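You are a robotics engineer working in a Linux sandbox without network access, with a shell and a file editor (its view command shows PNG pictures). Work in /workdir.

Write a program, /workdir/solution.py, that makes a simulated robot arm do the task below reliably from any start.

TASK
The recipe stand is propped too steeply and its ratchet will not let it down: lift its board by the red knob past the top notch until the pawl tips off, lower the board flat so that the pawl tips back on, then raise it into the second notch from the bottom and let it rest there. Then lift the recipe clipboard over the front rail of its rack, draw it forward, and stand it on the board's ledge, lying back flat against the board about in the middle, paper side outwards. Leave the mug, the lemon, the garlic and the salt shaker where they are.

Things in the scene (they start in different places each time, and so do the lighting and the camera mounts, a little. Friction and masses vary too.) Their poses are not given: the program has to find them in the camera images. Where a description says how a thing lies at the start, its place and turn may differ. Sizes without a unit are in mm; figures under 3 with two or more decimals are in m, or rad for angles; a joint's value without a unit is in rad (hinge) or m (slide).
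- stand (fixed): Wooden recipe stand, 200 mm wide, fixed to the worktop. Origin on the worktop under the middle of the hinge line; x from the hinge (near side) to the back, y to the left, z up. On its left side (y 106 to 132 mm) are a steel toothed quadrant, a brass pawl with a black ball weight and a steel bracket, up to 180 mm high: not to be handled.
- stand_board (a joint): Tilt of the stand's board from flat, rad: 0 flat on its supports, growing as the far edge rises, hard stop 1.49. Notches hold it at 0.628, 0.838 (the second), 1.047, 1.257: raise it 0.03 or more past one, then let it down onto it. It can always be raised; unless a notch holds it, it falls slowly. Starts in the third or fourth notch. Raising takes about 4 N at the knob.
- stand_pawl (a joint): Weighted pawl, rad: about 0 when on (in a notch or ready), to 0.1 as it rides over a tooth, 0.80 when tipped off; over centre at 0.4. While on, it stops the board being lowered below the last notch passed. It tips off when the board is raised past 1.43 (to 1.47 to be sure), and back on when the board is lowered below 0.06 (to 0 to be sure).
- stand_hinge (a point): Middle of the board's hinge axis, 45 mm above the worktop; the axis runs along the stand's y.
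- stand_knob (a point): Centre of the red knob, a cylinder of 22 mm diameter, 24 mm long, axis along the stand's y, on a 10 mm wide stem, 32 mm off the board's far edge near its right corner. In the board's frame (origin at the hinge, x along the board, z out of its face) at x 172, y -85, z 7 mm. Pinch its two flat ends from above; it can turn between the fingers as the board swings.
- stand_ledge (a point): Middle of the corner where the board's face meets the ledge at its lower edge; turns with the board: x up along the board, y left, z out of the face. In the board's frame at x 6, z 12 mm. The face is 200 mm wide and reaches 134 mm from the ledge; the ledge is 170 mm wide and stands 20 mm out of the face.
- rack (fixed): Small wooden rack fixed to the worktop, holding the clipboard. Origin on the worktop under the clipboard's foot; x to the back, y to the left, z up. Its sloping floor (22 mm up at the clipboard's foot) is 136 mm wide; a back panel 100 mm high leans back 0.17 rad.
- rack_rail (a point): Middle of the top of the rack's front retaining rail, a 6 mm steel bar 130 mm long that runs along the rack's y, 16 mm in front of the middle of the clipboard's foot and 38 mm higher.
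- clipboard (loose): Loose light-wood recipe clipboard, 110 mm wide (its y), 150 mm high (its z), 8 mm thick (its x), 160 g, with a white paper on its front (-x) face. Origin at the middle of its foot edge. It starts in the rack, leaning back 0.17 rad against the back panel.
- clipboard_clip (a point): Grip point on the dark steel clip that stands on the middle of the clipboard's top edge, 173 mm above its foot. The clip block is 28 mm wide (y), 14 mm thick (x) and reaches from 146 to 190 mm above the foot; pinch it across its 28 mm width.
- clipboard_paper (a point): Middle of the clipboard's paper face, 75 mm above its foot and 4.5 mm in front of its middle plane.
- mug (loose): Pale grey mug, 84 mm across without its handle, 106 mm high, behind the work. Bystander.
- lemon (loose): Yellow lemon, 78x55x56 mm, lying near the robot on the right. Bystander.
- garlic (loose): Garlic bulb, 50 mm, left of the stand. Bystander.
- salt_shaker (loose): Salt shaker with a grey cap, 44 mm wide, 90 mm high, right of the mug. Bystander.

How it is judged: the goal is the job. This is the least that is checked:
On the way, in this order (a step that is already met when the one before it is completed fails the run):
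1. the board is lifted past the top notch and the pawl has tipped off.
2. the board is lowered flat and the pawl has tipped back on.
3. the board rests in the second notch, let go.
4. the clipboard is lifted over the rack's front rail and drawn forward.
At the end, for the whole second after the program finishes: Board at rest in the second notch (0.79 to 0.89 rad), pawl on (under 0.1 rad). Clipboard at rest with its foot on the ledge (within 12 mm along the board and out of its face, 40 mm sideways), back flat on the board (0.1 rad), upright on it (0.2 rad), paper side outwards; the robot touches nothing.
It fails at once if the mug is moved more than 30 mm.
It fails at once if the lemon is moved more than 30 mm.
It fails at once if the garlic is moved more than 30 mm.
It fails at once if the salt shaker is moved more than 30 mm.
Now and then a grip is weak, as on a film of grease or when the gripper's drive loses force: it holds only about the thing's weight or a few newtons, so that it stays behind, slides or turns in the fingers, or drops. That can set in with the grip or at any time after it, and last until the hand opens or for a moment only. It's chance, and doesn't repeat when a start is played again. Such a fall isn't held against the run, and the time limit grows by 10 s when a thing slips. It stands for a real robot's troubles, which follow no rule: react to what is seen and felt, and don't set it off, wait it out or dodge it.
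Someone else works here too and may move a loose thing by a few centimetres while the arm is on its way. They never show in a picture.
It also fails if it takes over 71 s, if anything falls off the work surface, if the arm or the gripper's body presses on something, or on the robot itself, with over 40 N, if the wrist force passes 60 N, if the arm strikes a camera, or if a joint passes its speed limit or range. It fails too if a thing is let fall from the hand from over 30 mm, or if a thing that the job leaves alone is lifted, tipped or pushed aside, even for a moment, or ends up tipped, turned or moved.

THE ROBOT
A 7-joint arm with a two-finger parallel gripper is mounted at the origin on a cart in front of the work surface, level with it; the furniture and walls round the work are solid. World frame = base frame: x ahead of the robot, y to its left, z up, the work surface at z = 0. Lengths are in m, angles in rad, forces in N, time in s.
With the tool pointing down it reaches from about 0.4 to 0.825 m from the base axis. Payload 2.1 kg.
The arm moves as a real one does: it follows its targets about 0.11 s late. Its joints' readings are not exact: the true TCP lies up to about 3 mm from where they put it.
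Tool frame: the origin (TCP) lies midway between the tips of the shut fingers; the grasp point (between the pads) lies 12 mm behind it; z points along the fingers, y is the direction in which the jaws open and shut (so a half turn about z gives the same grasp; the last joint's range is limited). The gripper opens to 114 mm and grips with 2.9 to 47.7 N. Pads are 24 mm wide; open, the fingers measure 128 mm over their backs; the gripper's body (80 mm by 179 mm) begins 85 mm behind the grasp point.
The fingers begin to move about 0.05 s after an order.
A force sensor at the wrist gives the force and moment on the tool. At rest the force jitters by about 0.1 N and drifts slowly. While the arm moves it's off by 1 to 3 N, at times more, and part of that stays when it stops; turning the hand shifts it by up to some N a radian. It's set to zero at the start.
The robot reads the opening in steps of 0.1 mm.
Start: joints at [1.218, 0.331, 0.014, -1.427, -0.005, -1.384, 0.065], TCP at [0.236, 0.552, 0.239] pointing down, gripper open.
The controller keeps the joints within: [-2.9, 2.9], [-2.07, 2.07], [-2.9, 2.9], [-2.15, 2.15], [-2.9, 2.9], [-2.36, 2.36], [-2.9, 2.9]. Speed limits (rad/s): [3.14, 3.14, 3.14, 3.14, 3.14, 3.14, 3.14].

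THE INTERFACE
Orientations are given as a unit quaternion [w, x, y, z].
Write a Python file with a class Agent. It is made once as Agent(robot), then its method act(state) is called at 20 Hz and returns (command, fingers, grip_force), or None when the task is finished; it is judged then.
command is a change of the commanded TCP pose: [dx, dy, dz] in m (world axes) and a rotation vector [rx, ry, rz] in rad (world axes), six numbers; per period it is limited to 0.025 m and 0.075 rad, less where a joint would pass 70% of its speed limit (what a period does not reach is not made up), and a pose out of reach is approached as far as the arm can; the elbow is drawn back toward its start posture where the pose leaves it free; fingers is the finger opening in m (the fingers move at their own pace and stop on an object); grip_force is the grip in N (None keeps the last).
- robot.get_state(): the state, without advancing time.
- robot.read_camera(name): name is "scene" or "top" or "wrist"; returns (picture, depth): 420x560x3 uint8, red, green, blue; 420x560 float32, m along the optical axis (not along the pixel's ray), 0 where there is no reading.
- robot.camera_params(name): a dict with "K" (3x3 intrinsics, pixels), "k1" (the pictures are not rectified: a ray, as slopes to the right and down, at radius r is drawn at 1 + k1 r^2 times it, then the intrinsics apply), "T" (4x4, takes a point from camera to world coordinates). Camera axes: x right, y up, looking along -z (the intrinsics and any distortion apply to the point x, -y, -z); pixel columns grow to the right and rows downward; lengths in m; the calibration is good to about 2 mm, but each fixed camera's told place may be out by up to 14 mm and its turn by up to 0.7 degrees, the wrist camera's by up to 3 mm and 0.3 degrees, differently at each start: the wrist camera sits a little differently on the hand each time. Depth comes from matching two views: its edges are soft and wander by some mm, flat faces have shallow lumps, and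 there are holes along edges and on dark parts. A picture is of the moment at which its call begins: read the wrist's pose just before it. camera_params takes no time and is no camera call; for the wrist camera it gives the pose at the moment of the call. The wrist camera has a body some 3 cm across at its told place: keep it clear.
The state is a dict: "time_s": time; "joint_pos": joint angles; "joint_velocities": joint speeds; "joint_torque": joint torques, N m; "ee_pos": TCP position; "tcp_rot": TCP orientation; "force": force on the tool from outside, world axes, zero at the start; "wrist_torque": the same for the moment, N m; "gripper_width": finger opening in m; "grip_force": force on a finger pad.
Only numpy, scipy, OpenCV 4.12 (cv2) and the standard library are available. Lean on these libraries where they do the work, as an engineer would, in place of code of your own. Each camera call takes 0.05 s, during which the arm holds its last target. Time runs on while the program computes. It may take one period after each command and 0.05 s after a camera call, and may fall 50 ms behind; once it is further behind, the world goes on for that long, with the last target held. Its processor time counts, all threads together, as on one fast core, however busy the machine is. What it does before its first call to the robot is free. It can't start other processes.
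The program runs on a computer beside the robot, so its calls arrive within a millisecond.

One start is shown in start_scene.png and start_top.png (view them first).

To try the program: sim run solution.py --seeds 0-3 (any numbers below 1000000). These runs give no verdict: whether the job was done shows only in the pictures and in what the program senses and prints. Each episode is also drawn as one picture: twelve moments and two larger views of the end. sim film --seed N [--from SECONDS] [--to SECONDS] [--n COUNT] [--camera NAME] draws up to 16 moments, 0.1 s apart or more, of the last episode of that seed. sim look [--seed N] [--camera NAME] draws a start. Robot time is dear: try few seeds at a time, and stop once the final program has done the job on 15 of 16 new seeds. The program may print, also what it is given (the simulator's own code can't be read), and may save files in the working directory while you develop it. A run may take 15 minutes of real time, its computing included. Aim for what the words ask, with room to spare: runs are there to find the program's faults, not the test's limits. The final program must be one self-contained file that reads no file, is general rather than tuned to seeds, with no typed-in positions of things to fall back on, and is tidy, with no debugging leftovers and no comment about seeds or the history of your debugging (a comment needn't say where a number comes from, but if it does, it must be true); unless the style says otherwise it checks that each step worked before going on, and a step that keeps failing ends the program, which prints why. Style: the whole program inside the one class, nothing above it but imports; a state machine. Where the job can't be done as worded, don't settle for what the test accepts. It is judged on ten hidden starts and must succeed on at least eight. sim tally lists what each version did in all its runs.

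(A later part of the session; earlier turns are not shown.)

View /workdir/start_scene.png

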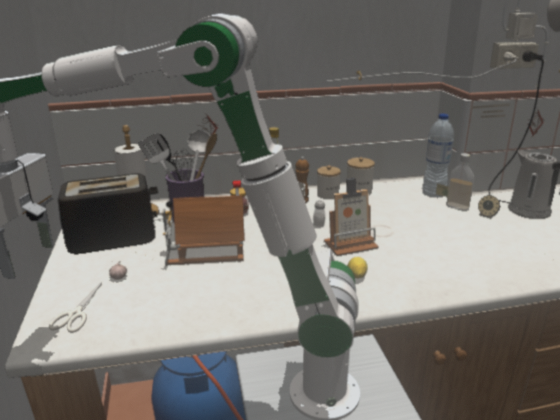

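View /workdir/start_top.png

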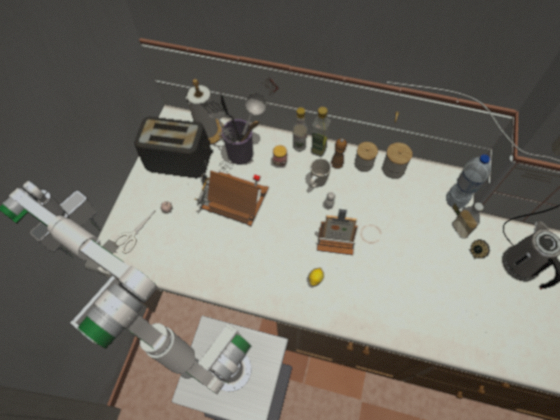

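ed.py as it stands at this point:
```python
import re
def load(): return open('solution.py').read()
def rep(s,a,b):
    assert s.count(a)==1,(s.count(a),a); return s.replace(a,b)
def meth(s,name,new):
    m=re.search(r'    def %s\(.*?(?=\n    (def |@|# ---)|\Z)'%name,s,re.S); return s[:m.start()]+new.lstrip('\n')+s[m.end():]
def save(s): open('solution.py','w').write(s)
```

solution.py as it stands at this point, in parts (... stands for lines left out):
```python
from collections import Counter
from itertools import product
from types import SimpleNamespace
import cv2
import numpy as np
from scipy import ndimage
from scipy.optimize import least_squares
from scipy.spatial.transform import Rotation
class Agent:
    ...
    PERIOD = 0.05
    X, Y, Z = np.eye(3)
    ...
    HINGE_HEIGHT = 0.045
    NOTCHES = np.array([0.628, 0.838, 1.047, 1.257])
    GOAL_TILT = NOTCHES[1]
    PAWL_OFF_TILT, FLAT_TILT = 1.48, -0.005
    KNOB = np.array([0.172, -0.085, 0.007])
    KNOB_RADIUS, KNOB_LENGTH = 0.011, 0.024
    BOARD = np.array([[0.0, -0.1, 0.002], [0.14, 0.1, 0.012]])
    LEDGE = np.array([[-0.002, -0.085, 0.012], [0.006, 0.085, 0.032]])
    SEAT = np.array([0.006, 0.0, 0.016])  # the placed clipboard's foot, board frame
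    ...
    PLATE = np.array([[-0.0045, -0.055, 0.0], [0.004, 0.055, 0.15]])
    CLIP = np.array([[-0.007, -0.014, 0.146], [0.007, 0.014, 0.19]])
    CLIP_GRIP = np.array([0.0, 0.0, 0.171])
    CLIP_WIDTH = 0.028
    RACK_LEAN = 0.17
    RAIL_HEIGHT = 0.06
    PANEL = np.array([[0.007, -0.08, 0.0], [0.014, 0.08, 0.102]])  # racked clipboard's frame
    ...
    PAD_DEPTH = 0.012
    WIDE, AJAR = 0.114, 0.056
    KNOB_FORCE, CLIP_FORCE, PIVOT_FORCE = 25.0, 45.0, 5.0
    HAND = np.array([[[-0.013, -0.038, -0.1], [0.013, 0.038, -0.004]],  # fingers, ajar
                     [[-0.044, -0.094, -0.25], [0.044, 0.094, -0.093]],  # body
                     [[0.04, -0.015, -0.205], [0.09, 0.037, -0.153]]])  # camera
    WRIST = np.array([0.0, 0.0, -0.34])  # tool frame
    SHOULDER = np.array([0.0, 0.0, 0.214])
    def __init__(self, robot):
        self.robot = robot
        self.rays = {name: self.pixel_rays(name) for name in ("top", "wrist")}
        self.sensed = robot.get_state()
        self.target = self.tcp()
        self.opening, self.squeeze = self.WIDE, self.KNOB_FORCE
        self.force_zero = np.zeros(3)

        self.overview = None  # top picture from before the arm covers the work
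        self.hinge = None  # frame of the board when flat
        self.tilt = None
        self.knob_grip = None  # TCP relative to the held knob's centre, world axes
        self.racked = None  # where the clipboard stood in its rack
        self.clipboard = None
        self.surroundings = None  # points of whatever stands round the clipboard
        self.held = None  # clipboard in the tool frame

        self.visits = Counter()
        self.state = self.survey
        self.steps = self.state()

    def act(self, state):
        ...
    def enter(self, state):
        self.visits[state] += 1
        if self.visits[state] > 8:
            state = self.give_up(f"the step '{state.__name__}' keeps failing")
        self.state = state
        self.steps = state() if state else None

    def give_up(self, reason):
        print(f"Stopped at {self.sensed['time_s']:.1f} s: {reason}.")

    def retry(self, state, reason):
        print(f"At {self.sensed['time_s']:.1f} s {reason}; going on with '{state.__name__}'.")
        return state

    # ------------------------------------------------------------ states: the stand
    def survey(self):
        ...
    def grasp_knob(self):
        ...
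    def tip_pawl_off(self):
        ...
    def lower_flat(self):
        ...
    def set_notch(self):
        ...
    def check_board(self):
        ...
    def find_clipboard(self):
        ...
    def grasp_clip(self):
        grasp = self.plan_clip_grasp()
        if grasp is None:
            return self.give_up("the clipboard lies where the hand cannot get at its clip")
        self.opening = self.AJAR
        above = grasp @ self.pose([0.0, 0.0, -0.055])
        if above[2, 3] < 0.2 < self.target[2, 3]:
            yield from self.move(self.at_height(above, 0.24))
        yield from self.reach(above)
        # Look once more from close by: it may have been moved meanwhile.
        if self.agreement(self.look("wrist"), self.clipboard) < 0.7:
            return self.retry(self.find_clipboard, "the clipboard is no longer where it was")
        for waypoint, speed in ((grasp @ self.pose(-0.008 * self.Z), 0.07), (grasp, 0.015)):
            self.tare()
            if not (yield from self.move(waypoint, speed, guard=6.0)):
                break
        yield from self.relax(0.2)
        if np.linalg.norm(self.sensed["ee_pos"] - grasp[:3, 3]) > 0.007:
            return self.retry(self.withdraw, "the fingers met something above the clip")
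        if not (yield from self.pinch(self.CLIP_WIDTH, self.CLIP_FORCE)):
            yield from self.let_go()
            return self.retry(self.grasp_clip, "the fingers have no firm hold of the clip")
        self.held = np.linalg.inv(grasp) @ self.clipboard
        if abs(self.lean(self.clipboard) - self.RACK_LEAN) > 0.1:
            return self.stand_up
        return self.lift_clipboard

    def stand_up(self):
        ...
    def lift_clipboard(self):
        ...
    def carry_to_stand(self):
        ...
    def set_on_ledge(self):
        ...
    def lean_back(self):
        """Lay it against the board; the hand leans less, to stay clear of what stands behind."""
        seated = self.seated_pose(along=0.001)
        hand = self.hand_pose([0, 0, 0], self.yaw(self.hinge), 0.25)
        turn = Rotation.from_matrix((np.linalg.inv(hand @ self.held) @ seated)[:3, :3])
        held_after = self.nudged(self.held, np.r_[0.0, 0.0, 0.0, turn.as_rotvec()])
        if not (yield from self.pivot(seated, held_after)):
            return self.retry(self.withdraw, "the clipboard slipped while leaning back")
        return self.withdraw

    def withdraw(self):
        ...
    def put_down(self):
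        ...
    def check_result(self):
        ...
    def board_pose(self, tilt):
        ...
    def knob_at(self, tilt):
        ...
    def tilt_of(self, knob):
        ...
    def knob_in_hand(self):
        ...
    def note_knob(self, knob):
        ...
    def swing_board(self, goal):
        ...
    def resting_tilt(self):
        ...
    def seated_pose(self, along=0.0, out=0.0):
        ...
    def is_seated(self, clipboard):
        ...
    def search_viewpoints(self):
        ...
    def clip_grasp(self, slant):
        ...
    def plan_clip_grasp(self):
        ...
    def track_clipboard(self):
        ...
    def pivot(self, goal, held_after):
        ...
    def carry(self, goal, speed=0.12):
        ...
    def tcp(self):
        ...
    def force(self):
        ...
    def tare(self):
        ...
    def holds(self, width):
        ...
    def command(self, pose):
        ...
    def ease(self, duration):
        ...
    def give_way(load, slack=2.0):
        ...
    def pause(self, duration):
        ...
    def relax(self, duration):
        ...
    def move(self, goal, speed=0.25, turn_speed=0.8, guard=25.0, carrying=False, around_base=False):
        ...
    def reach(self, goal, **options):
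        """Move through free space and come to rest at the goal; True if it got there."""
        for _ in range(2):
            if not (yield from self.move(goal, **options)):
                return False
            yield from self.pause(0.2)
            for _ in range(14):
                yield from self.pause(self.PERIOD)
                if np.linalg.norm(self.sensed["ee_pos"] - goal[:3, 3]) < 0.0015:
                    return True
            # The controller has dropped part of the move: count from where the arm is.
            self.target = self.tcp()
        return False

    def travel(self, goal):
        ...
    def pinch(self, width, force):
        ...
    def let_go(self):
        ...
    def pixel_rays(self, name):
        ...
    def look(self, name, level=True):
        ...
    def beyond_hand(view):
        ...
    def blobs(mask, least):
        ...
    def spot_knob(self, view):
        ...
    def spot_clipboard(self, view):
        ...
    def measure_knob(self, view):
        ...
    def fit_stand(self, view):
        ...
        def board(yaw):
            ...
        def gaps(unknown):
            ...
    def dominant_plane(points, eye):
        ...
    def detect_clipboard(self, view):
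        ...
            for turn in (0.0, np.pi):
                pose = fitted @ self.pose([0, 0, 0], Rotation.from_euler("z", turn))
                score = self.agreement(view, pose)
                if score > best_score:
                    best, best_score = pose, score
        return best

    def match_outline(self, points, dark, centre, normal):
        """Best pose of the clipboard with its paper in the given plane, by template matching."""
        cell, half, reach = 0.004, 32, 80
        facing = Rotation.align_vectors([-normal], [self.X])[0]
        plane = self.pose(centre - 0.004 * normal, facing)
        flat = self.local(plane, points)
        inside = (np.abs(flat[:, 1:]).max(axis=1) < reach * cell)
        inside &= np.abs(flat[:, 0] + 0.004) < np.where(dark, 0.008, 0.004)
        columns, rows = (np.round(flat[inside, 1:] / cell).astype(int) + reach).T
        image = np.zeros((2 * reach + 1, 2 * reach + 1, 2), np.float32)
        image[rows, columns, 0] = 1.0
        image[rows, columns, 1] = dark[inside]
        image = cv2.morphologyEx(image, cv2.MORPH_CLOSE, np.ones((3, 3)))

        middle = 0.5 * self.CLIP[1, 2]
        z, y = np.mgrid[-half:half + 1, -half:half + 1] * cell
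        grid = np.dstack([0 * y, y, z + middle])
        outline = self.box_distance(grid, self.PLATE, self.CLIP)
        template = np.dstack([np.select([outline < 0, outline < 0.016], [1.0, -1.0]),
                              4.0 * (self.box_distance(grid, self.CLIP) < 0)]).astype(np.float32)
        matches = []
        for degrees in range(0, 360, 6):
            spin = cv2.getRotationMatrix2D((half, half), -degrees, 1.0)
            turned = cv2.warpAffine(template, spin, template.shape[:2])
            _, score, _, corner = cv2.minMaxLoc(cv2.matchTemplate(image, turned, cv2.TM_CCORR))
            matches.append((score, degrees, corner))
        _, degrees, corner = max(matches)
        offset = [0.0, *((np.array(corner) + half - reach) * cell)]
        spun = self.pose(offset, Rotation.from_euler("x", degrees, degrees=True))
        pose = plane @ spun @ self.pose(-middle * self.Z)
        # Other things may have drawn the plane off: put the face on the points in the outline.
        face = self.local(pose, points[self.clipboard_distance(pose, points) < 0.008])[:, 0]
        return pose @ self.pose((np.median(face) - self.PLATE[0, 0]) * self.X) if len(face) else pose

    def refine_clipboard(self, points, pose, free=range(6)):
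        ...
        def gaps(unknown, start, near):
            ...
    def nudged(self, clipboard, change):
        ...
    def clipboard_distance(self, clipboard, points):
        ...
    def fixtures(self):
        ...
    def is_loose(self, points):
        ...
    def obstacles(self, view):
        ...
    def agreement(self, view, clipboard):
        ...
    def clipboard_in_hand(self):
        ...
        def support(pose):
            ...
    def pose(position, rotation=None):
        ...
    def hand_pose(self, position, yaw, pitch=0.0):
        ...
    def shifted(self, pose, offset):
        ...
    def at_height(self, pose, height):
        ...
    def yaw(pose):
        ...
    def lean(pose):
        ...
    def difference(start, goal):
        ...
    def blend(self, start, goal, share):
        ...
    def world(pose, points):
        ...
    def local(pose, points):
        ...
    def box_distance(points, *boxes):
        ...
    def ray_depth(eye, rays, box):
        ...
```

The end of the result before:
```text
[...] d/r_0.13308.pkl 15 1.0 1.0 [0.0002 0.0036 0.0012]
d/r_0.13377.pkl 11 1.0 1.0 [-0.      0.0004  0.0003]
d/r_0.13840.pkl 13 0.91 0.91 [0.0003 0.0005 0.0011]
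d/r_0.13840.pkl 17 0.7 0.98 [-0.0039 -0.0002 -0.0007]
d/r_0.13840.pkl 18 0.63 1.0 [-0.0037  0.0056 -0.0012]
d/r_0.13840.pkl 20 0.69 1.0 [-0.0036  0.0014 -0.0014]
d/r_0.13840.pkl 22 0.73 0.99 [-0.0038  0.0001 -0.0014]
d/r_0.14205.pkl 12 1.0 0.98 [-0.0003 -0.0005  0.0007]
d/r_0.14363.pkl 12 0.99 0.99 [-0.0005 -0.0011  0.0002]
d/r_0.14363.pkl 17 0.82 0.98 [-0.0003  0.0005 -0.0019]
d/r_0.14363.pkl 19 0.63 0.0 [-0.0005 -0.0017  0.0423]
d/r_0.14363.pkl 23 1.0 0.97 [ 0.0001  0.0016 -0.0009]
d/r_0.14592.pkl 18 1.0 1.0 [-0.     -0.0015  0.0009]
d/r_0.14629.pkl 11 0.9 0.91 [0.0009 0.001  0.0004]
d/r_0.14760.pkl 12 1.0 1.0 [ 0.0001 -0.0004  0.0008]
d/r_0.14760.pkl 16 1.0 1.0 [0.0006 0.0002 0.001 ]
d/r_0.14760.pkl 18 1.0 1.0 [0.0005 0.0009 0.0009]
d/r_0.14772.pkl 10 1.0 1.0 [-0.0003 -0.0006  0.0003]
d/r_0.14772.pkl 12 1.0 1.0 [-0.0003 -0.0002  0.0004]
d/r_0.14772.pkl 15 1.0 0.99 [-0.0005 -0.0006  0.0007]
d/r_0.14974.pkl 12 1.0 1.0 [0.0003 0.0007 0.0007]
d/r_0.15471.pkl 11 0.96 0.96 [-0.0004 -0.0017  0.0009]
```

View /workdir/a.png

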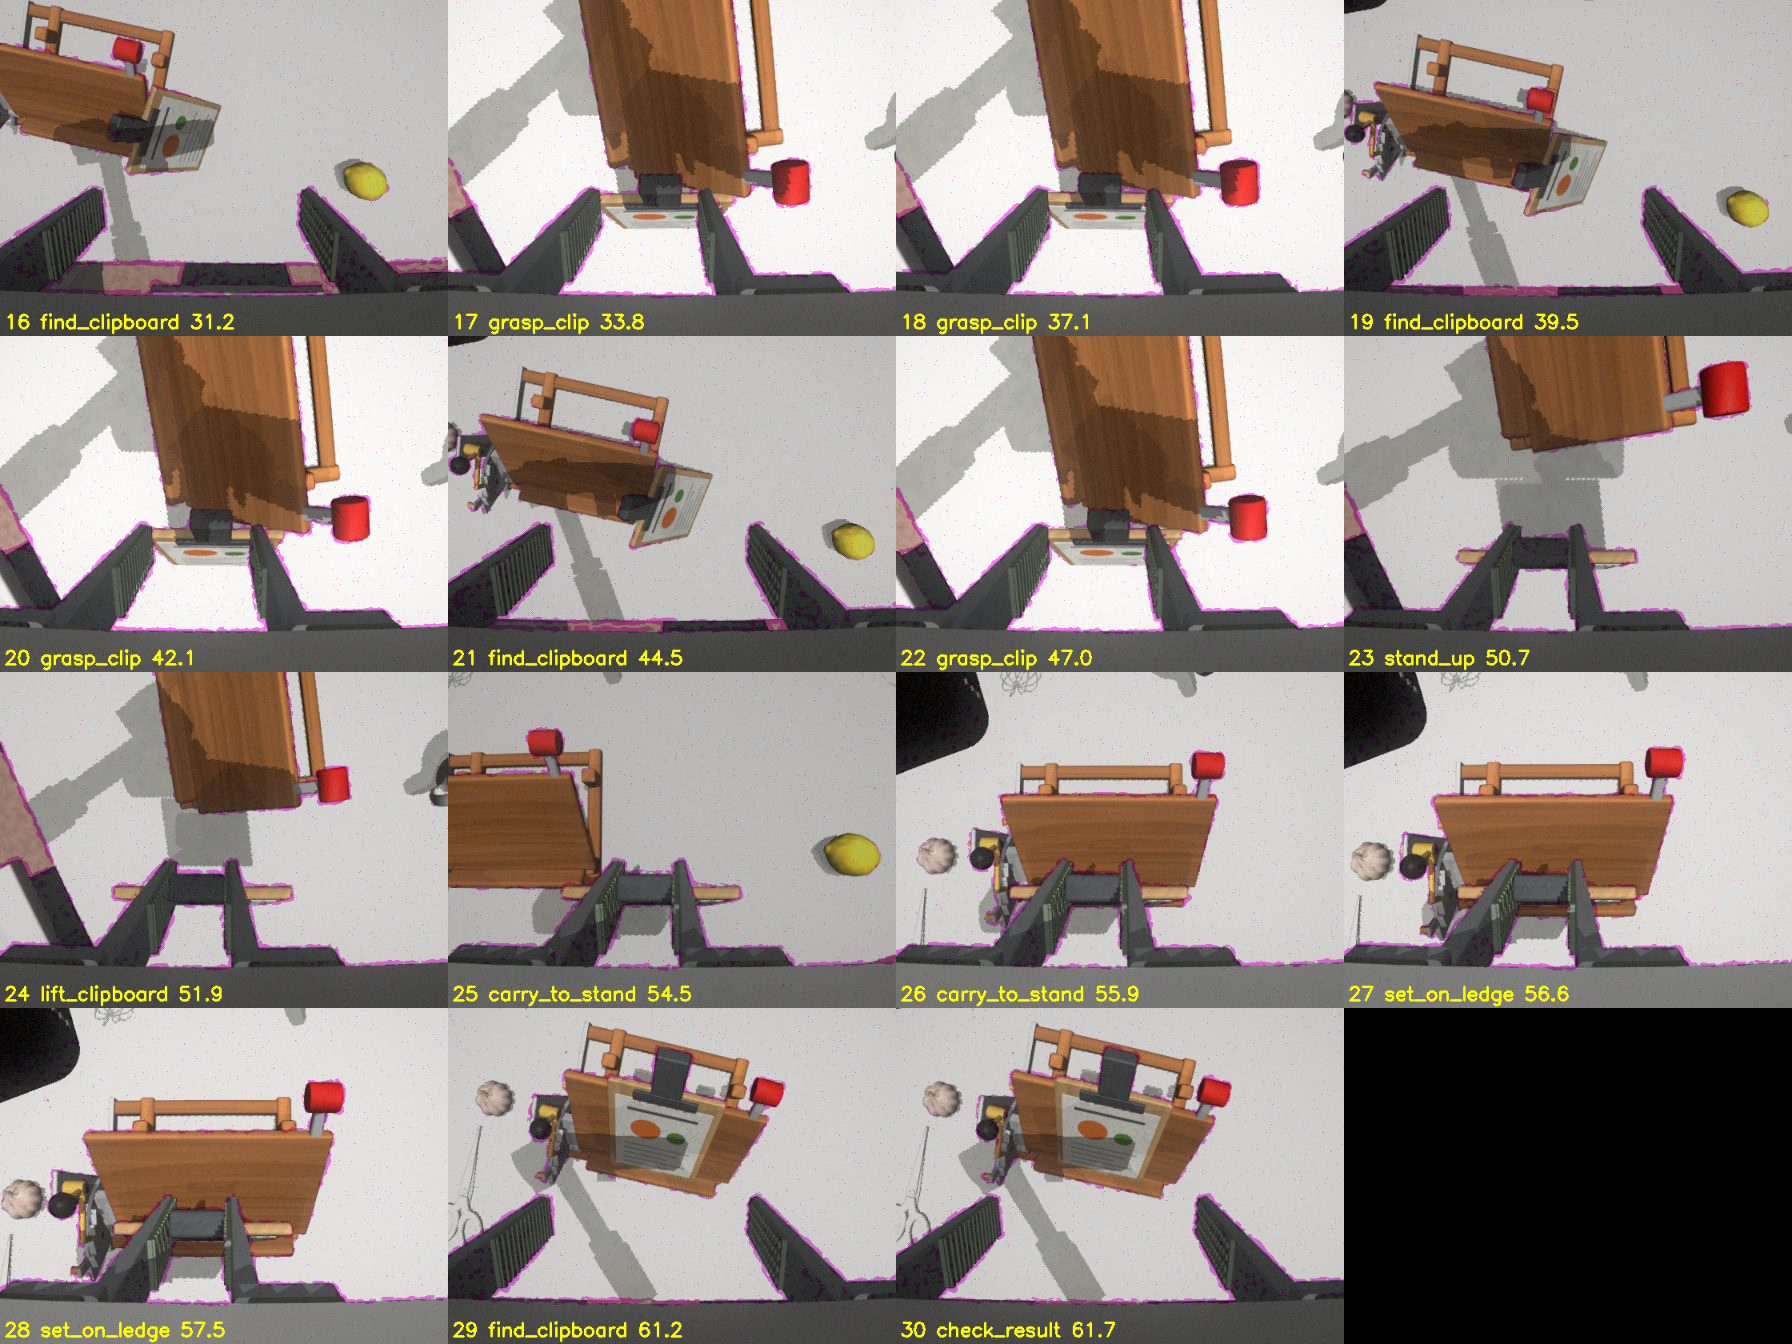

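```bash
cd /workdir; cat > e7.py <<'E'
from ed import *
s=load()
s=rep(s,'''        if self.agreement(self.look("wrist"), self.clipboard) < 0.7:
            return self.retry(self.find_clipboard, "the clipboard is no longer where it was")
''','''        seen = self.confirm_clipboard(self.look("wrist"))
        if seen is None:
            return self.retry(self.find_clipboard, "the clipboard is no longer where it was")
        grasp = self.shifted(grasp, (seen - self.clipboard)[:3, 3] * [1, 1, 0])
        self.clipboard = seen
''')
s=rep(s,'''    def match_outline(''','''    def confirm_clipboard(self, view):
        """The known clipboard pose, corrected if it is slightly off; None if it is not there."""
        if self.agreement(view, self.clipboard) > 0.88:
            return self.clipboard
        points = view.points[self.beyond_hand(view)][::3]
        fitted = self.refine_clipboard(points[self.is_loose(points)], self.clipboard, free=[0, 1, 2])
        best = max(self.clipboard, fitted, key=lambda pose: self.agreement(view, pose))
        return best if self.agreement(view, best) > 0.72 else None

    def match_outline(''')
s=rep(s,'''        if not (yield from self.pivot(seated, held_after)):''','''        if not (yield from self.pivot(seated, held_after)):''')
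s=rep(s,'''        self.target = self.tcp()
        self.opening,''','''        self.target = self.tcp()  # the commanded tool pose
        self.opening,''')
s=rep(s,"    # Hand.\n","    # Hand and arm.\n")
s=rep(s,'''    def give_up(self, reason):
''','''    def give_up(self, reason):
        """Say why, and name no next state, which ends the program."""
''')
save(s)
E
python3 e7.py; sed -n 1,300p solution.py; awk 'length>101' solution.py; wc -l solution.py
```

```bash
cd /workdir; sim run solution.py --seeds 100-107
```

```text
from collections import Counter
from itertools import product
from types import SimpleNamespace

import cv2
import numpy as np
from scipy import ndimage
from scipy.optimize import least_squares
from scipy.spatial.transform import Rotation


class Agent:
    """Resets the recipe stand to its second notch and stands the clipboard on it.

    A state machine: each state is a generator that yields one arm command per
    period and returns the next state. Poses are 4x4 matrices; units are m, rad, N, s.
    """

    PERIOD = 0.05
    X, Y, Z = np.eye(3)

    # Stand. Boxes are (low corner, high corner) in the frame of their part.
    HINGE_HEIGHT = 0.045
    NOTCHES = np.array([0.628, 0.838, 1.047, 1.257])
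    GOAL_TILT = NOTCHES[1]
    PAWL_OFF_TILT, FLAT_TILT = 1.48, -0.005
    KNOB = np.array([0.172, -0.085, 0.007])
    KNOB_RADIUS, KNOB_LENGTH = 0.011, 0.024
    BOARD = np.array([[0.0, -0.1, 0.002], [0.14, 0.1, 0.012]])
    LEDGE = np.array([[-0.002, -0.085, 0.012], [0.006, 0.085, 0.032]])
    SEAT = np.array([0.006, 0.0, 0.016])  # the placed clipboard's foot, board frame

    # Clipboard and rack.
    PLATE = np.array([[-0.0045, -0.055, 0.0], [0.004, 0.055, 0.15]])
    CLIP = np.array([[-0.007, -0.014, 0.146], [0.007, 0.014, 0.19]])
    CLIP_GRIP = np.array([0.0, 0.0, 0.171])
    CLIP_WIDTH = 0.028
    RACK_LEAN = 0.17
    RAIL_HEIGHT = 0.06
    PANEL = np.array([[0.007, -0.08, 0.0], [0.014, 0.08, 0.102]])  # racked clipboard's frame

    # Hand and arm.
    PAD_DEPTH = 0.012
    WIDE, AJAR = 0.114, 0.056
    KNOB_FORCE, CLIP_FORCE, PIVOT_FORCE = 25.0, 45.0, 5.0
    HAND = np.array([[[-0.013, -0.038, -0.1], [0.013, 0.038, -0.004]],  # fingers, ajar
                     [[-0.044, -0.094, -0.25], [0.044, 0.094, -0.093]],  # body
                     [[0.04, -0.015, -0.205], [0.09, 0.037, -0.153]]])  # camera
    WRIST = np.array([0.0, 0.0, -0.34])  # tool frame
    SHOULDER = np.array([0.0, 0.0, 0.214])

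    def __init__(self, robot):
        self.robot = robot
        self.rays = {name: self.pixel_rays(name) for name in ("top", "wrist")}
        self.sensed = robot.get_state()
        self.target = self.tcp()  # the commanded tool pose
        self.opening, self.squeeze = self.WIDE, self.KNOB_FORCE
        self.force_zero = np.zeros(3)

        self.overview = None  # top picture from before the arm covers the work
        self.hinge = None  # frame of the board when flat
        self.tilt = None
        self.knob_grip = None  # TCP relative to the held knob's centre, world axes
        self.racked = None  # where the clipboard stood in its rack
        self.clipboard = None
        self.surroundings = None  # points of whatever stands round the clipboard
        self.held = None  # clipboard in the tool frame

        self.visits = Counter()
        self.state = self.survey
        self.steps = self.state()

    def act(self, state):
        self.sensed = state
        while self.state is not None:
            try:
                return next(self.steps), self.opening, self.squeeze
            except StopIteration as finished:
                self.enter(finished.value)
        return None

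    def enter(self, state):
        self.visits[state] += 1
        if self.visits[state] > 8:
            state = self.give_up(f"the step '{state.__name__}' keeps failing")
        self.state = state
        self.steps = state() if state else None

    def give_up(self, reason):
        """Say why, and name no next state, which ends the program."""
        print(f"Stopped at {self.sensed['time_s']:.1f} s: {reason}.")

    def retry(self, state, reason):
        print(f"At {self.sensed['time_s']:.1f} s {reason}; going on with '{state.__name__}'.")
        return state

    # ------------------------------------------------------------ states: the stand

    def survey(self):
        """Find the knob from above, then measure the stand with the wrist camera."""
        yield from self.pause(0.05)
        view = self.look("top")
        self.overview = self.overview or view
        knob = self.spot_knob(view)
        if knob is None:
            return self.retry(self.survey, "the top camera shows no knob")
        above = self.hand_pose(knob + [0.0, 0.06, 0.09], 0.0)
        yield from self.move(above, speed=0.45, around_base=True)
        yield from self.reach(self.shifted(above, -0.085 * self.X))
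        found = self.fit_stand(self.look("wrist"))
        if found is None:
            return self.retry(self.survey, "the wrist camera shows no stand")
        self.hinge, self.tilt = found
        return self.grasp_knob

    def grasp_knob(self):
        knob = self.knob_at(self.tilt)
        grasp = self.hand_pose(knob - (self.PAD_DEPTH + 0.003) * self.Z, self.yaw(self.hinge))
        self.opening = self.AJAR
        above = self.shifted(grasp, 0.045 * self.Z)
        if self.tilt < self.NOTCHES[0]:
            yield from self.move(self.at_height(grasp, 0.24))
        yield from self.reach(above)
        yield from self.reach(grasp, speed=0.1)
        self.tare()
        if not (yield from self.pinch(self.KNOB_LENGTH, self.KNOB_FORCE)):
            return self.retry(self.check_board, "the fingers have no firm hold of the knob")
        seen = self.knob_in_hand()
        if seen is None:
            return self.retry(self.check_board, "the knob is not between the pads")
        if self.knob_grip is None:
            # The notch's angle is exact, so this close look ties the hinge to the hand.
            self.hinge = self.shifted(self.hinge, seen - knob)
        self.note_knob(seen)
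        if self.tilt > self.GOAL_TILT + 0.1:
            return self.tip_pawl_off
        return self.set_notch if abs(self.tilt - self.NOTCHES[0]) < 0.05 else self.lower_flat

    def tip_pawl_off(self):
        if not (yield from self.swing_board(self.PAWL_OFF_TILT)):
            return self.retry(self.check_board, "the board did not get past the top notch")
        return self.lower_flat

    def lower_flat(self):
        """Getting all the way down also proves that the pawl was off."""
        if not (yield from self.swing_board(self.FLAT_TILT)):
            return self.retry(self.check_board, "the board was not lowered flat")
        return self.set_notch

    def set_notch(self):
        for tilt in (self.GOAL_TILT + 0.08, self.GOAL_TILT):
            if not (yield from self.swing_board(tilt)):
                return self.retry(self.check_board, "the board was not set in its notch")
        return self.check_board

    def check_board(self):
        """Let go of the knob and see where the board comes to rest."""
        yield from self.let_go()
        yield from self.move(self.at_height(self.target, 0.26))
        self.opening = self.WIDE
        for expected in (self.tilt, 0.4, self.NOTCHES[2]):
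            spot = self.knob_at(expected) + self.hinge[:3, :3] @ [-0.06, 0.04, 0.0]
            yield from self.reach(self.at_height(self.hand_pose(spot, self.yaw(self.hinge)), 0.27))
            tilt = yield from self.resting_tilt()
            if tilt is not None:
                break
        else:
            return self.retry(self.check_board, "the knob is not seen at rest")
        if abs(tilt - self.GOAL_TILT) < 0.045:
            self.tilt = self.GOAL_TILT
            return self.find_clipboard
        self.tilt = tilt
        return self.retry(self.grasp_knob, f"the board rests at {tilt:.2f} rad")

    # -------------------------------------------------------- states: the clipboard

    def find_clipboard(self):
        """Measure the clipboard wherever it is, and decide what is left to do."""
        found = None
        for viewpoint in self.search_viewpoints():
            yield from self.travel(viewpoint)
            view = self.look("wrist")
            found = self.detect_clipboard(view)
            if found is not None:
                break
        if found is None:
            return self.give_up("the clipboard cannot be found")
        self.clipboard = found
        if self.racked is None:
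            self.racked = found
        if self.is_seated(found):
            return self.check_result
        self.surroundings = self.obstacles(view)
        return self.grasp_clip

    def grasp_clip(self):
        grasp = self.plan_clip_grasp()
        if grasp is None:
            return self.give_up("the clipboard lies where the hand cannot get at its clip")
        self.opening = self.AJAR
        above = grasp @ self.pose([0.0, 0.0, -0.055])
        if above[2, 3] < 0.2 < self.target[2, 3]:
            yield from self.move(self.at_height(above, 0.24))
        yield from self.reach(above)
        # Look once more from close by: it may have been moved meanwhile.
        seen = self.confirm_clipboard(self.look("wrist"))
        if seen is None:
            return self.retry(self.find_clipboard, "the clipboard is no longer where it was")
        grasp = self.shifted(grasp, (seen - self.clipboard)[:3, 3] * [1, 1, 0])
        self.clipboard = seen
        for waypoint, speed in ((grasp @ self.pose(-0.008 * self.Z), 0.07), (grasp, 0.015)):
            self.tare()
            if not (yield from self.move(waypoint, speed, guard=6.0)):
                break
        yield from self.relax(0.2)
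        if np.linalg.norm(self.sensed["ee_pos"] - grasp[:3, 3]) > 0.007:
            return self.retry(self.withdraw, "the fingers met something above the clip")
        if not (yield from self.pinch(self.CLIP_WIDTH, self.CLIP_FORCE)):
            yield from self.let_go()
            return self.retry(self.grasp_clip, "the fingers have no firm hold of the clip")
        self.held = np.linalg.inv(grasp) @ self.clipboard
        if abs(self.lean(self.clipboard) - self.RACK_LEAN) > 0.1:
            return self.stand_up
        return self.lift_clipboard

    def stand_up(self):
        """Raise a fallen clipboard onto its foot."""
        foot, yaw = self.clipboard[:3, 3], self.yaw(self.clipboard)
        upright = self.pose(foot, Rotation.from_euler("ZY", [yaw, 0.1]))
        usual_hold = np.linalg.inv(self.clip_grasp(self.RACK_LEAN))
        if (yield from self.pivot(upright, usual_hold)) and self.track_clipboard():
            return self.lift_clipboard
        return self.retry(self.withdraw, "the clipboard was lost while being stood up")

    def lift_clipboard(self):
        """Up until the foot is higher than the rail, then forward if it is at the rack."""
        start = self.clipboard
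        rise = max(self.RAIL_HEIGHT + 0.03 - start[2, 3], 0.02)
        lifted = self.shifted(start, rise / start[2, 2] * start[:3, 2] - 0.004 * start[:3, 0])
        if not (yield from self.carry(lifted, speed=0.09)):
            return self.retry(self.put_down, "the clipboard did not come up with the hand")
        x, y, _ = self.local(self.racked, lifted[:3, 3])
        if abs(x) < 0.06 and abs(y) < 0.13:
            forward = -np.cross(self.racked[:3, 1], self.Z)
            if not (yield from self.carry(self.shifted(lifted, (x + 0.08) * forward))):
                return self.retry(self.put_down, "the clipboard was lost over the rail")
        return self.carry_to_stand

    def carry_to_stand(self):
        """Pass in front of rack and stand to a spot above the ledge."""
        front, height = -0.035, 0.055
        x, y, _ = self.local(self.hinge, self.clipboard[:3, 3])
        past_rack = self.local(self.hinge, self.world(self.racked, np.array([-0.06, 0.14, 0.07])))
        route = [[-0.01, 0.0, height]]
        if x > front and abs(y) > 0.03:
            route.insert(0, [front, max(y, -0.18), height])
        elif y < past_rack[1]:
            route.insert(0, [min(past_rack[0], front), past_rack[1], height])
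        lean = Rotation.from_euler("y", self.RACK_LEAN)
        for foot in route:
            if not (yield from self.carry(self.hinge @ self.pose(foot, lean), speed=0.17)):
                return self.retry(self.put_down, "the clipboard was lost on the way")
        return self.set_on_ledge

    def set_on_ledge(self):
        """Lower the foot into the corner between the board and its ledge."""
        corner = self.seated_pose(along=0.003)[:3, 3]
        standing = self.pose(corner, Rotation.from_euler("ZY", [self.yaw(self.hinge), self.RACK_LEAN]))
        if not (yield from self.carry(self.shifted(standing, 0.009 * self.Z), speed=0.07)):
            return self.retry(self.put_down, "the clipboard slipped over the ledge")
        self.tare()
        pressed = self.shifted(standing, -0.003 * self.Z) @ np.linalg.inv(self.held)
        yield from self.move(pressed, speed=0.015, guard=3.5, carrying=True)
        yield from self.relax(0.1)
        if not self.track_clipboard() or np.linalg.norm(self.clipboard[:3, 3] - corner) > 0.02:
            return self.retry(self.put_down, "the clipboard's foot is not on the ledge")
        return self.lean_back

    def lean_back(self):
        """Lay it against the board; the hand leans less, to stay clear of what stands behind."""
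        seated = self.seated_pose(along=0.001)
        hand = self.hand_pose([0, 0, 0], self.yaw(self.hinge), 0.25)
        turn = Rotation.from_matrix((np.linalg.inv(hand @ self.held) @ seated)[:3, :3])
        held_after = self.nudged(self.held, np.r_[0.0, 0.0, 0.0, turn.as_rotvec()])
        if not (yield from self.pivot(seated, held_after)):
            return self.retry(self.withdraw, "the clipboard slipped while leaning back")
        return self.withdraw

    def withdraw(self):
        yield from self.let_go()
        self.tare()
        yield from self.move(self.shifted(self.target, 0.05 * self.Z), speed=0.12)
        return self.find_clipboard

    def put_down(self):
        """If the clipboard is still in the hand, lower it onto something before letting go."""
        self.tare()
        yield from self.move(self.at_height(self.target, 0.1), speed=0.04, guard=5.0, carrying=True)
        return self.withdraw

        standing = self.pose(corner, Rotation.from_euler("ZY", [self.yaw(self.hinge), self.RACK_LEAN]))
        for dx, dy in ((0.04, 0.0), (-0.1, 0.0), (0.0, 0.12), (0.0, -0.12), (0.13, 0.0), (-0.04, 0.0)):
        solids = [self.world(frame, np.stack(np.meshgrid(*np.linspace(*box, 15).T), -1).reshape(-1, 3))
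        turned = [self.pose(edge + shift * self.X, held * Rotation.from_rotvec(turn * self.Y)) @ to_foot
914 solution.py
```

```text
seed 100: ran (35.29 s, 0.44 s of it while the program computed)
  peaks (forces smoothed over 0.04 s; joint_speed as a share of its limit): {'wrist_N': 6.43, 'joint_speed': 0.35}
  printed:
    Done at 33.8 s.
seed 101: ran (35.21 s, 0.46 s of it while the program computed)
  peaks (forces smoothed over 0.04 s; joint_speed as a share of its limit): {'wrist_N': 7.64, 'joint_speed': 0.23}
  printed:
    Done at 33.7 s.
seed 102: ran (34.68 s, 0.47 s of it while the program computed)
  peaks (forces smoothed over 0.04 s; joint_speed as a share of its limit): {'wrist_N': 8.5, 'joint_speed': 0.28}
  printed:
    Done at 33.2 s.
seed 103: ran (33.72 s, 0.47 s of it while the program computed)
  peaks (forces smoothed over 0.04 s; joint_speed as a share of its limit): {'wrist_N': 7.96, 'joint_speed': 0.23}
  printed:
    Done at 32.2 s.
seed 104: ran (34.14 s, 0.39 s of it while the program computed)
  peaks (forces smoothed over 0.04 s; joint_speed as a share of its limit): {'wrist_N': 7.41, 'joint_speed': 0.33}
  printed:
    Done at 32.6 s.
seed 105: ran (36.03 s, 0.38 s of it while the program computed)
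  peaks (forces smoothed over 0.04 s; joint_speed as a share of its limit): {'wrist_N': 8.03, 'joint_speed': 0.24}
  printed:
    Done at 34.5 s.
seed 106: ran (36.97 s, 0.42 s of it while the program computed)
  peaks (forces smoothed over 0.04 s; joint_speed as a share of its limit): {'wrist_N': 6.82, 'joint_speed': 0.28}
  printed:
    Done at 35.5 s.
seed 107: ran (37.99 s, 0.39 s of it while the program computed)
  peaks (forces smoothed over 0.04 s; joint_speed as a share of its limit): {'wrist_N': 7.97, 'joint_speed': 0.28}
  printed:
    Done at 36.5 s.
seed 100 drawn, picture: /workdir/pics/film_33_100.png
seed 101 drawn, picture: /workdir/pics/film_33_101.png
seed 102 drawn, picture: /workdir/pics/film_33_102.png
seed 103 drawn, picture: /workdir/pics/film_33_103.png
seed 104 drawn, picture: /workdir/pics/film_33_104.png
seed 105 drawn, picture: /workdir/pics/film_33_105.png
seed 106 drawn, picture: /workdir/pics/film_33_106.png
seed 107 drawn, picture: /workdir/pics/film_33_107.png
8 run
```

```bash
cd /workdir; sim run solution.py --seeds 108-115 | grep -v drawn; python3 - <<'E'
import cv2,glob,numpy as np,os
for n,r in (('a',range(100,108)),('b',range(108,116))):
    M=[]
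    for s in r:
        im=cv2.imread(max(glob.glob('pics/film_*_%d.png'%s),key=os.path.getmtime));e=im[675:].copy()
        e=np.hstack([np.vstack([im[:225,:300],im[450:675,900:]]),e]);cv2.putText(e,str(s),(310,440),0,1,(0,255,255),2);M.append(cv2.resize(e,None,fx=.66,fy=.66,interpolation=cv2.INTER_AREA))
    cv2.imwrite(n+'.png',np.vstack([np.hstack(M[i:i+2]) for i in range(0,8,2)]))
E
sim tally | tail -30
```

View /workdir/a.png

View /workdir/b.png

```text
seed 108: ran (35.86 s, 0.46 s of it while the program computed)
  peaks (forces smoothed over 0.04 s; joint_speed as a share of its limit): {'wrist_N': 7.82, 'joint_speed': 0.31}
  printed:
    Done at 34.4 s.
seed 109: ran (34.61 s, 0.46 s of it while the program computed)
  peaks (forces smoothed over 0.04 s; joint_speed as a share of its limit): {'wrist_N': 7.21, 'joint_speed': 0.23}
  printed:
    Done at 33.1 s.
seed 110: ran (36.34 s, 0.44 s of it while the program computed)
  peaks (forces smoothed over 0.04 s; joint_speed as a share of its limit): {'wrist_N': 8.96, 'joint_speed': 0.31}
  printed:
    Done at 34.9 s.
seed 111: ran (36.38 s, 0.47 s of it while the program computed)
  peaks (forces smoothed over 0.04 s; joint_speed as a share of its limit): {'wrist_N': 7.92, 'joint_speed': 0.25}
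  printed:
    Done at 34.9 s.
seed 112: ran (37.53 s, 0.38 s of it while the program computed)
  peaks (forces smoothed over 0.04 s; joint_speed as a share of its limit): {'wrist_N': 8.05, 'joint_speed': 0.33}
  printed:
    At 22.1 s the fingers have no firm hold of the clip; going on with 'grasp_clip'.
    Done at 36.0 s.
seed 113: ran (36.59 s, 0.39 s of it while the program computed)
  peaks (forces smoothed over 0.04 s; joint_speed as a share of its limit): {'wrist_N': 7.61, 'joint_speed': 0.26}
  printed:
    Done at 35.1 s.
seed 114: ran (35.97 s, 0.42 s of it while the program computed)
  peaks (forces smoothed over 0.04 s; joint_speed as a share of its limit): {'wrist_N': 8.25, 'joint_speed': 0.24}
  printed:
    Done at 34.5 s.
seed 115: ran (38.44 s, 0.44 s of it while the program computed)
  peaks (forces smoothed over 0.04 s; joint_speed as a share of its limit): {'wrist_N': 7.41, 'joint_speed': 0.3}
  printed:
    Done at 37.0 s.
8 run
versions 1-3: 9 runs
version 4, dev.py: 6 runs, on seeds 2-7; peak wrist force 8 N, highest fall 0 mm, largest shift of a thing to be left alone 0 mm
version 5, dev.py: 1 runs, on seeds 8; peak wrist force 7 N, highest fall 64 mm, largest shift of a thing to be left alone 0 mm
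version 6, dev.py: 1 runs, on seeds 9; peak wrist force 8 N, highest fall 67 mm, largest shift of a thing to be left alone 0 mm
version 7, dev.py: 1 runs, on seeds 10; peak wrist force 8 N, highest fall 77 mm, largest shift of a thing to be left alone 0 mm
version 8, dev.py: 1 runs, on seeds 11; peak wrist force 8 N, highest fall 0 mm, largest shift of a thing to be left alone 0 mm
version 9, dev.py: 1 runs, on seeds 12; peak wrist force 8 N, highest fall 0 mm, largest shift of a thing to be left alone 0 mm
version 10, dev.py: 1 runs, on seeds 13; peak wrist force 8 N, highest fall 67 mm, largest shift of a thing to be left alone 0 mm
version 11, dev.py: 1 runs, on seeds 14; peak wrist force 8 N, highest fall 18 mm, largest shift of a thing to be left alone 0 mm
version 12, dev.py: 1 runs, on seeds 13; peak wrist force 9 N, highest fall 63 mm, largest shift of a thing to be left alone 0 mm
version 13, dev.py: 1 runs, on seeds 15; peak wrist force 8 N, highest fall 80 mm, largest shift of a thing to be left alone 0 mm
version 14, dev.py: 1 runs, on seeds 16; peak wrist force 8 N, highest fall 22 mm, largest shift of a thing to be left alone 0 mm
version 15, solution.py as it stands: 16 runs, on seeds 100-115; peak wrist force 9 N, highest fall 0 mm, largest shift of a thing to be left alone 0 mm
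```

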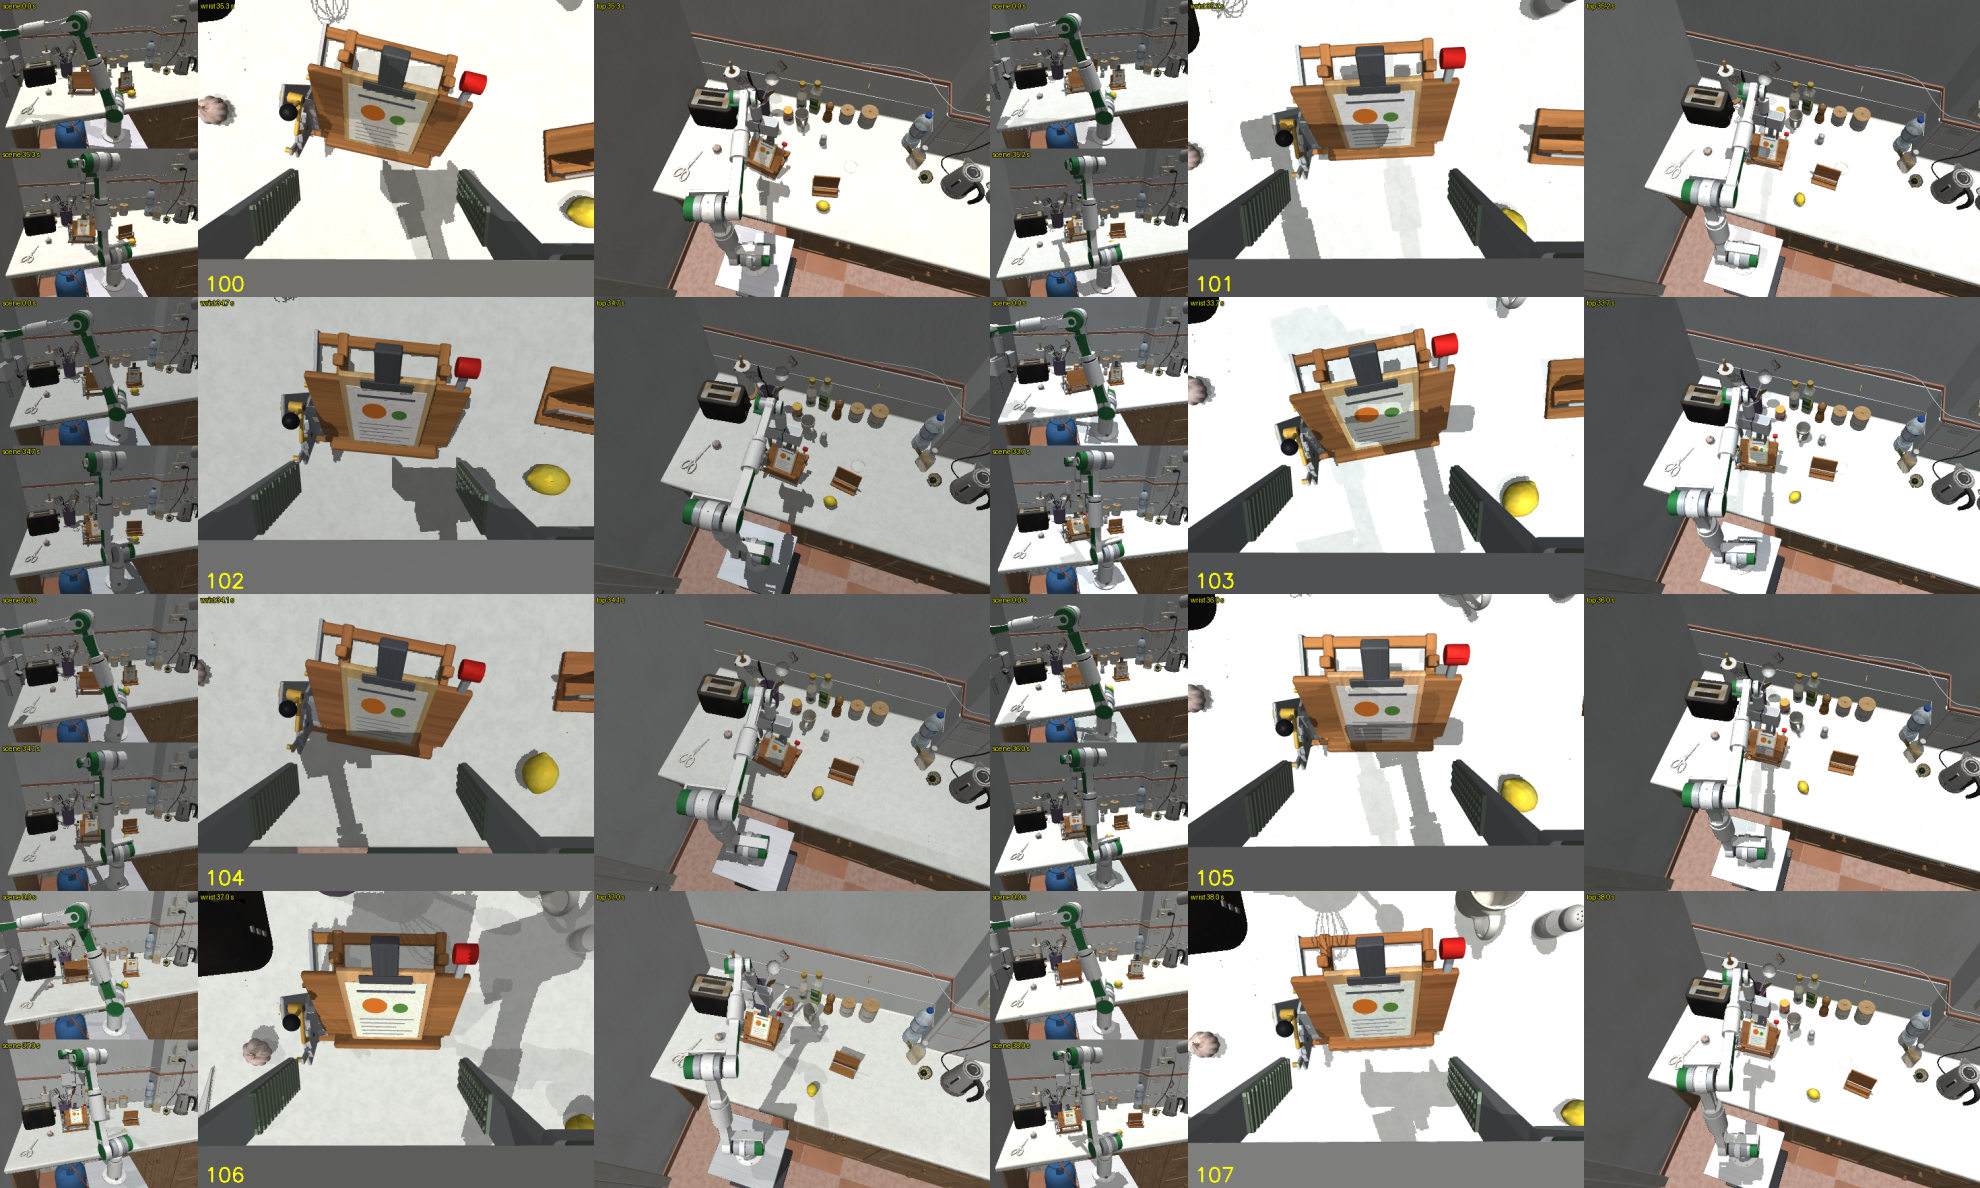

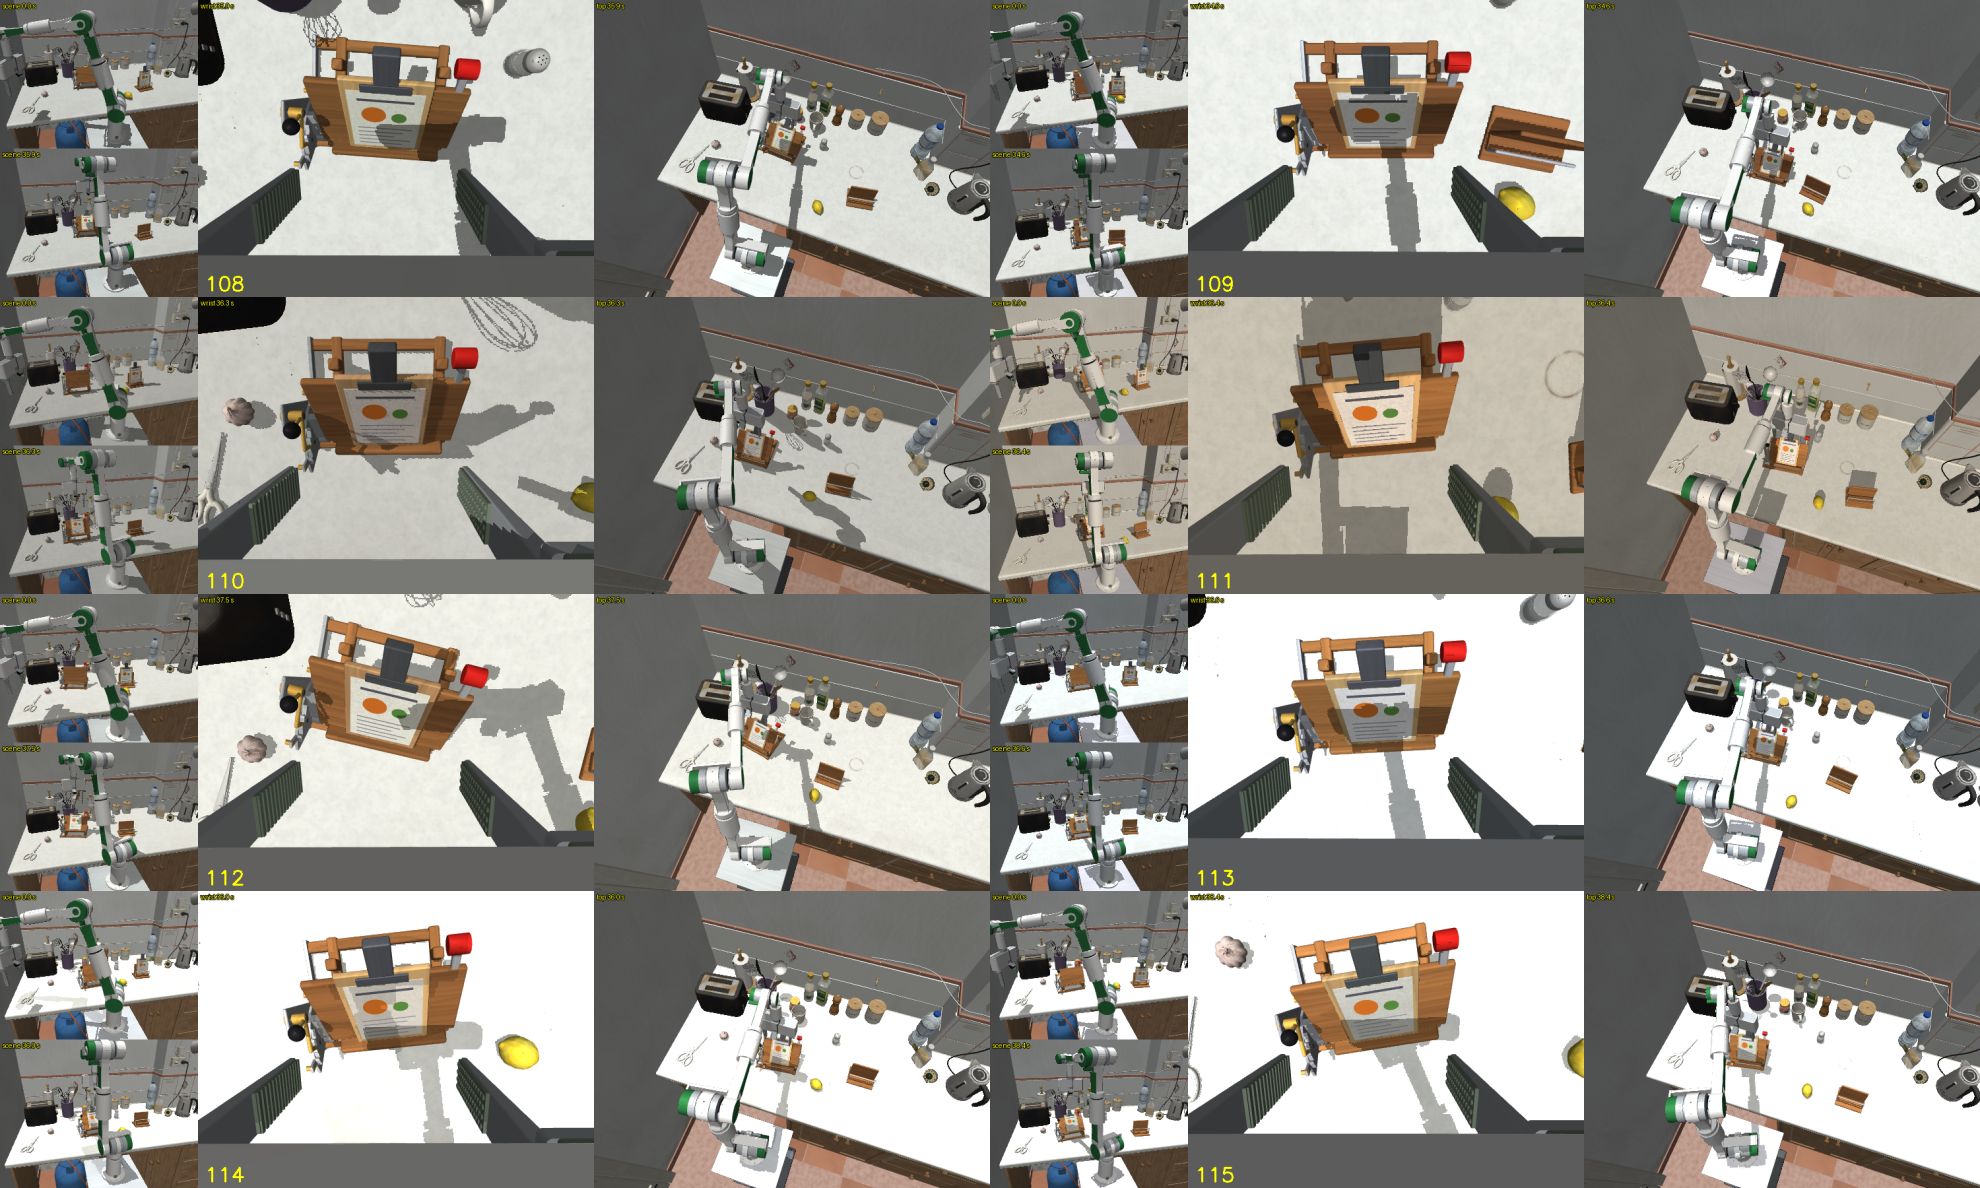

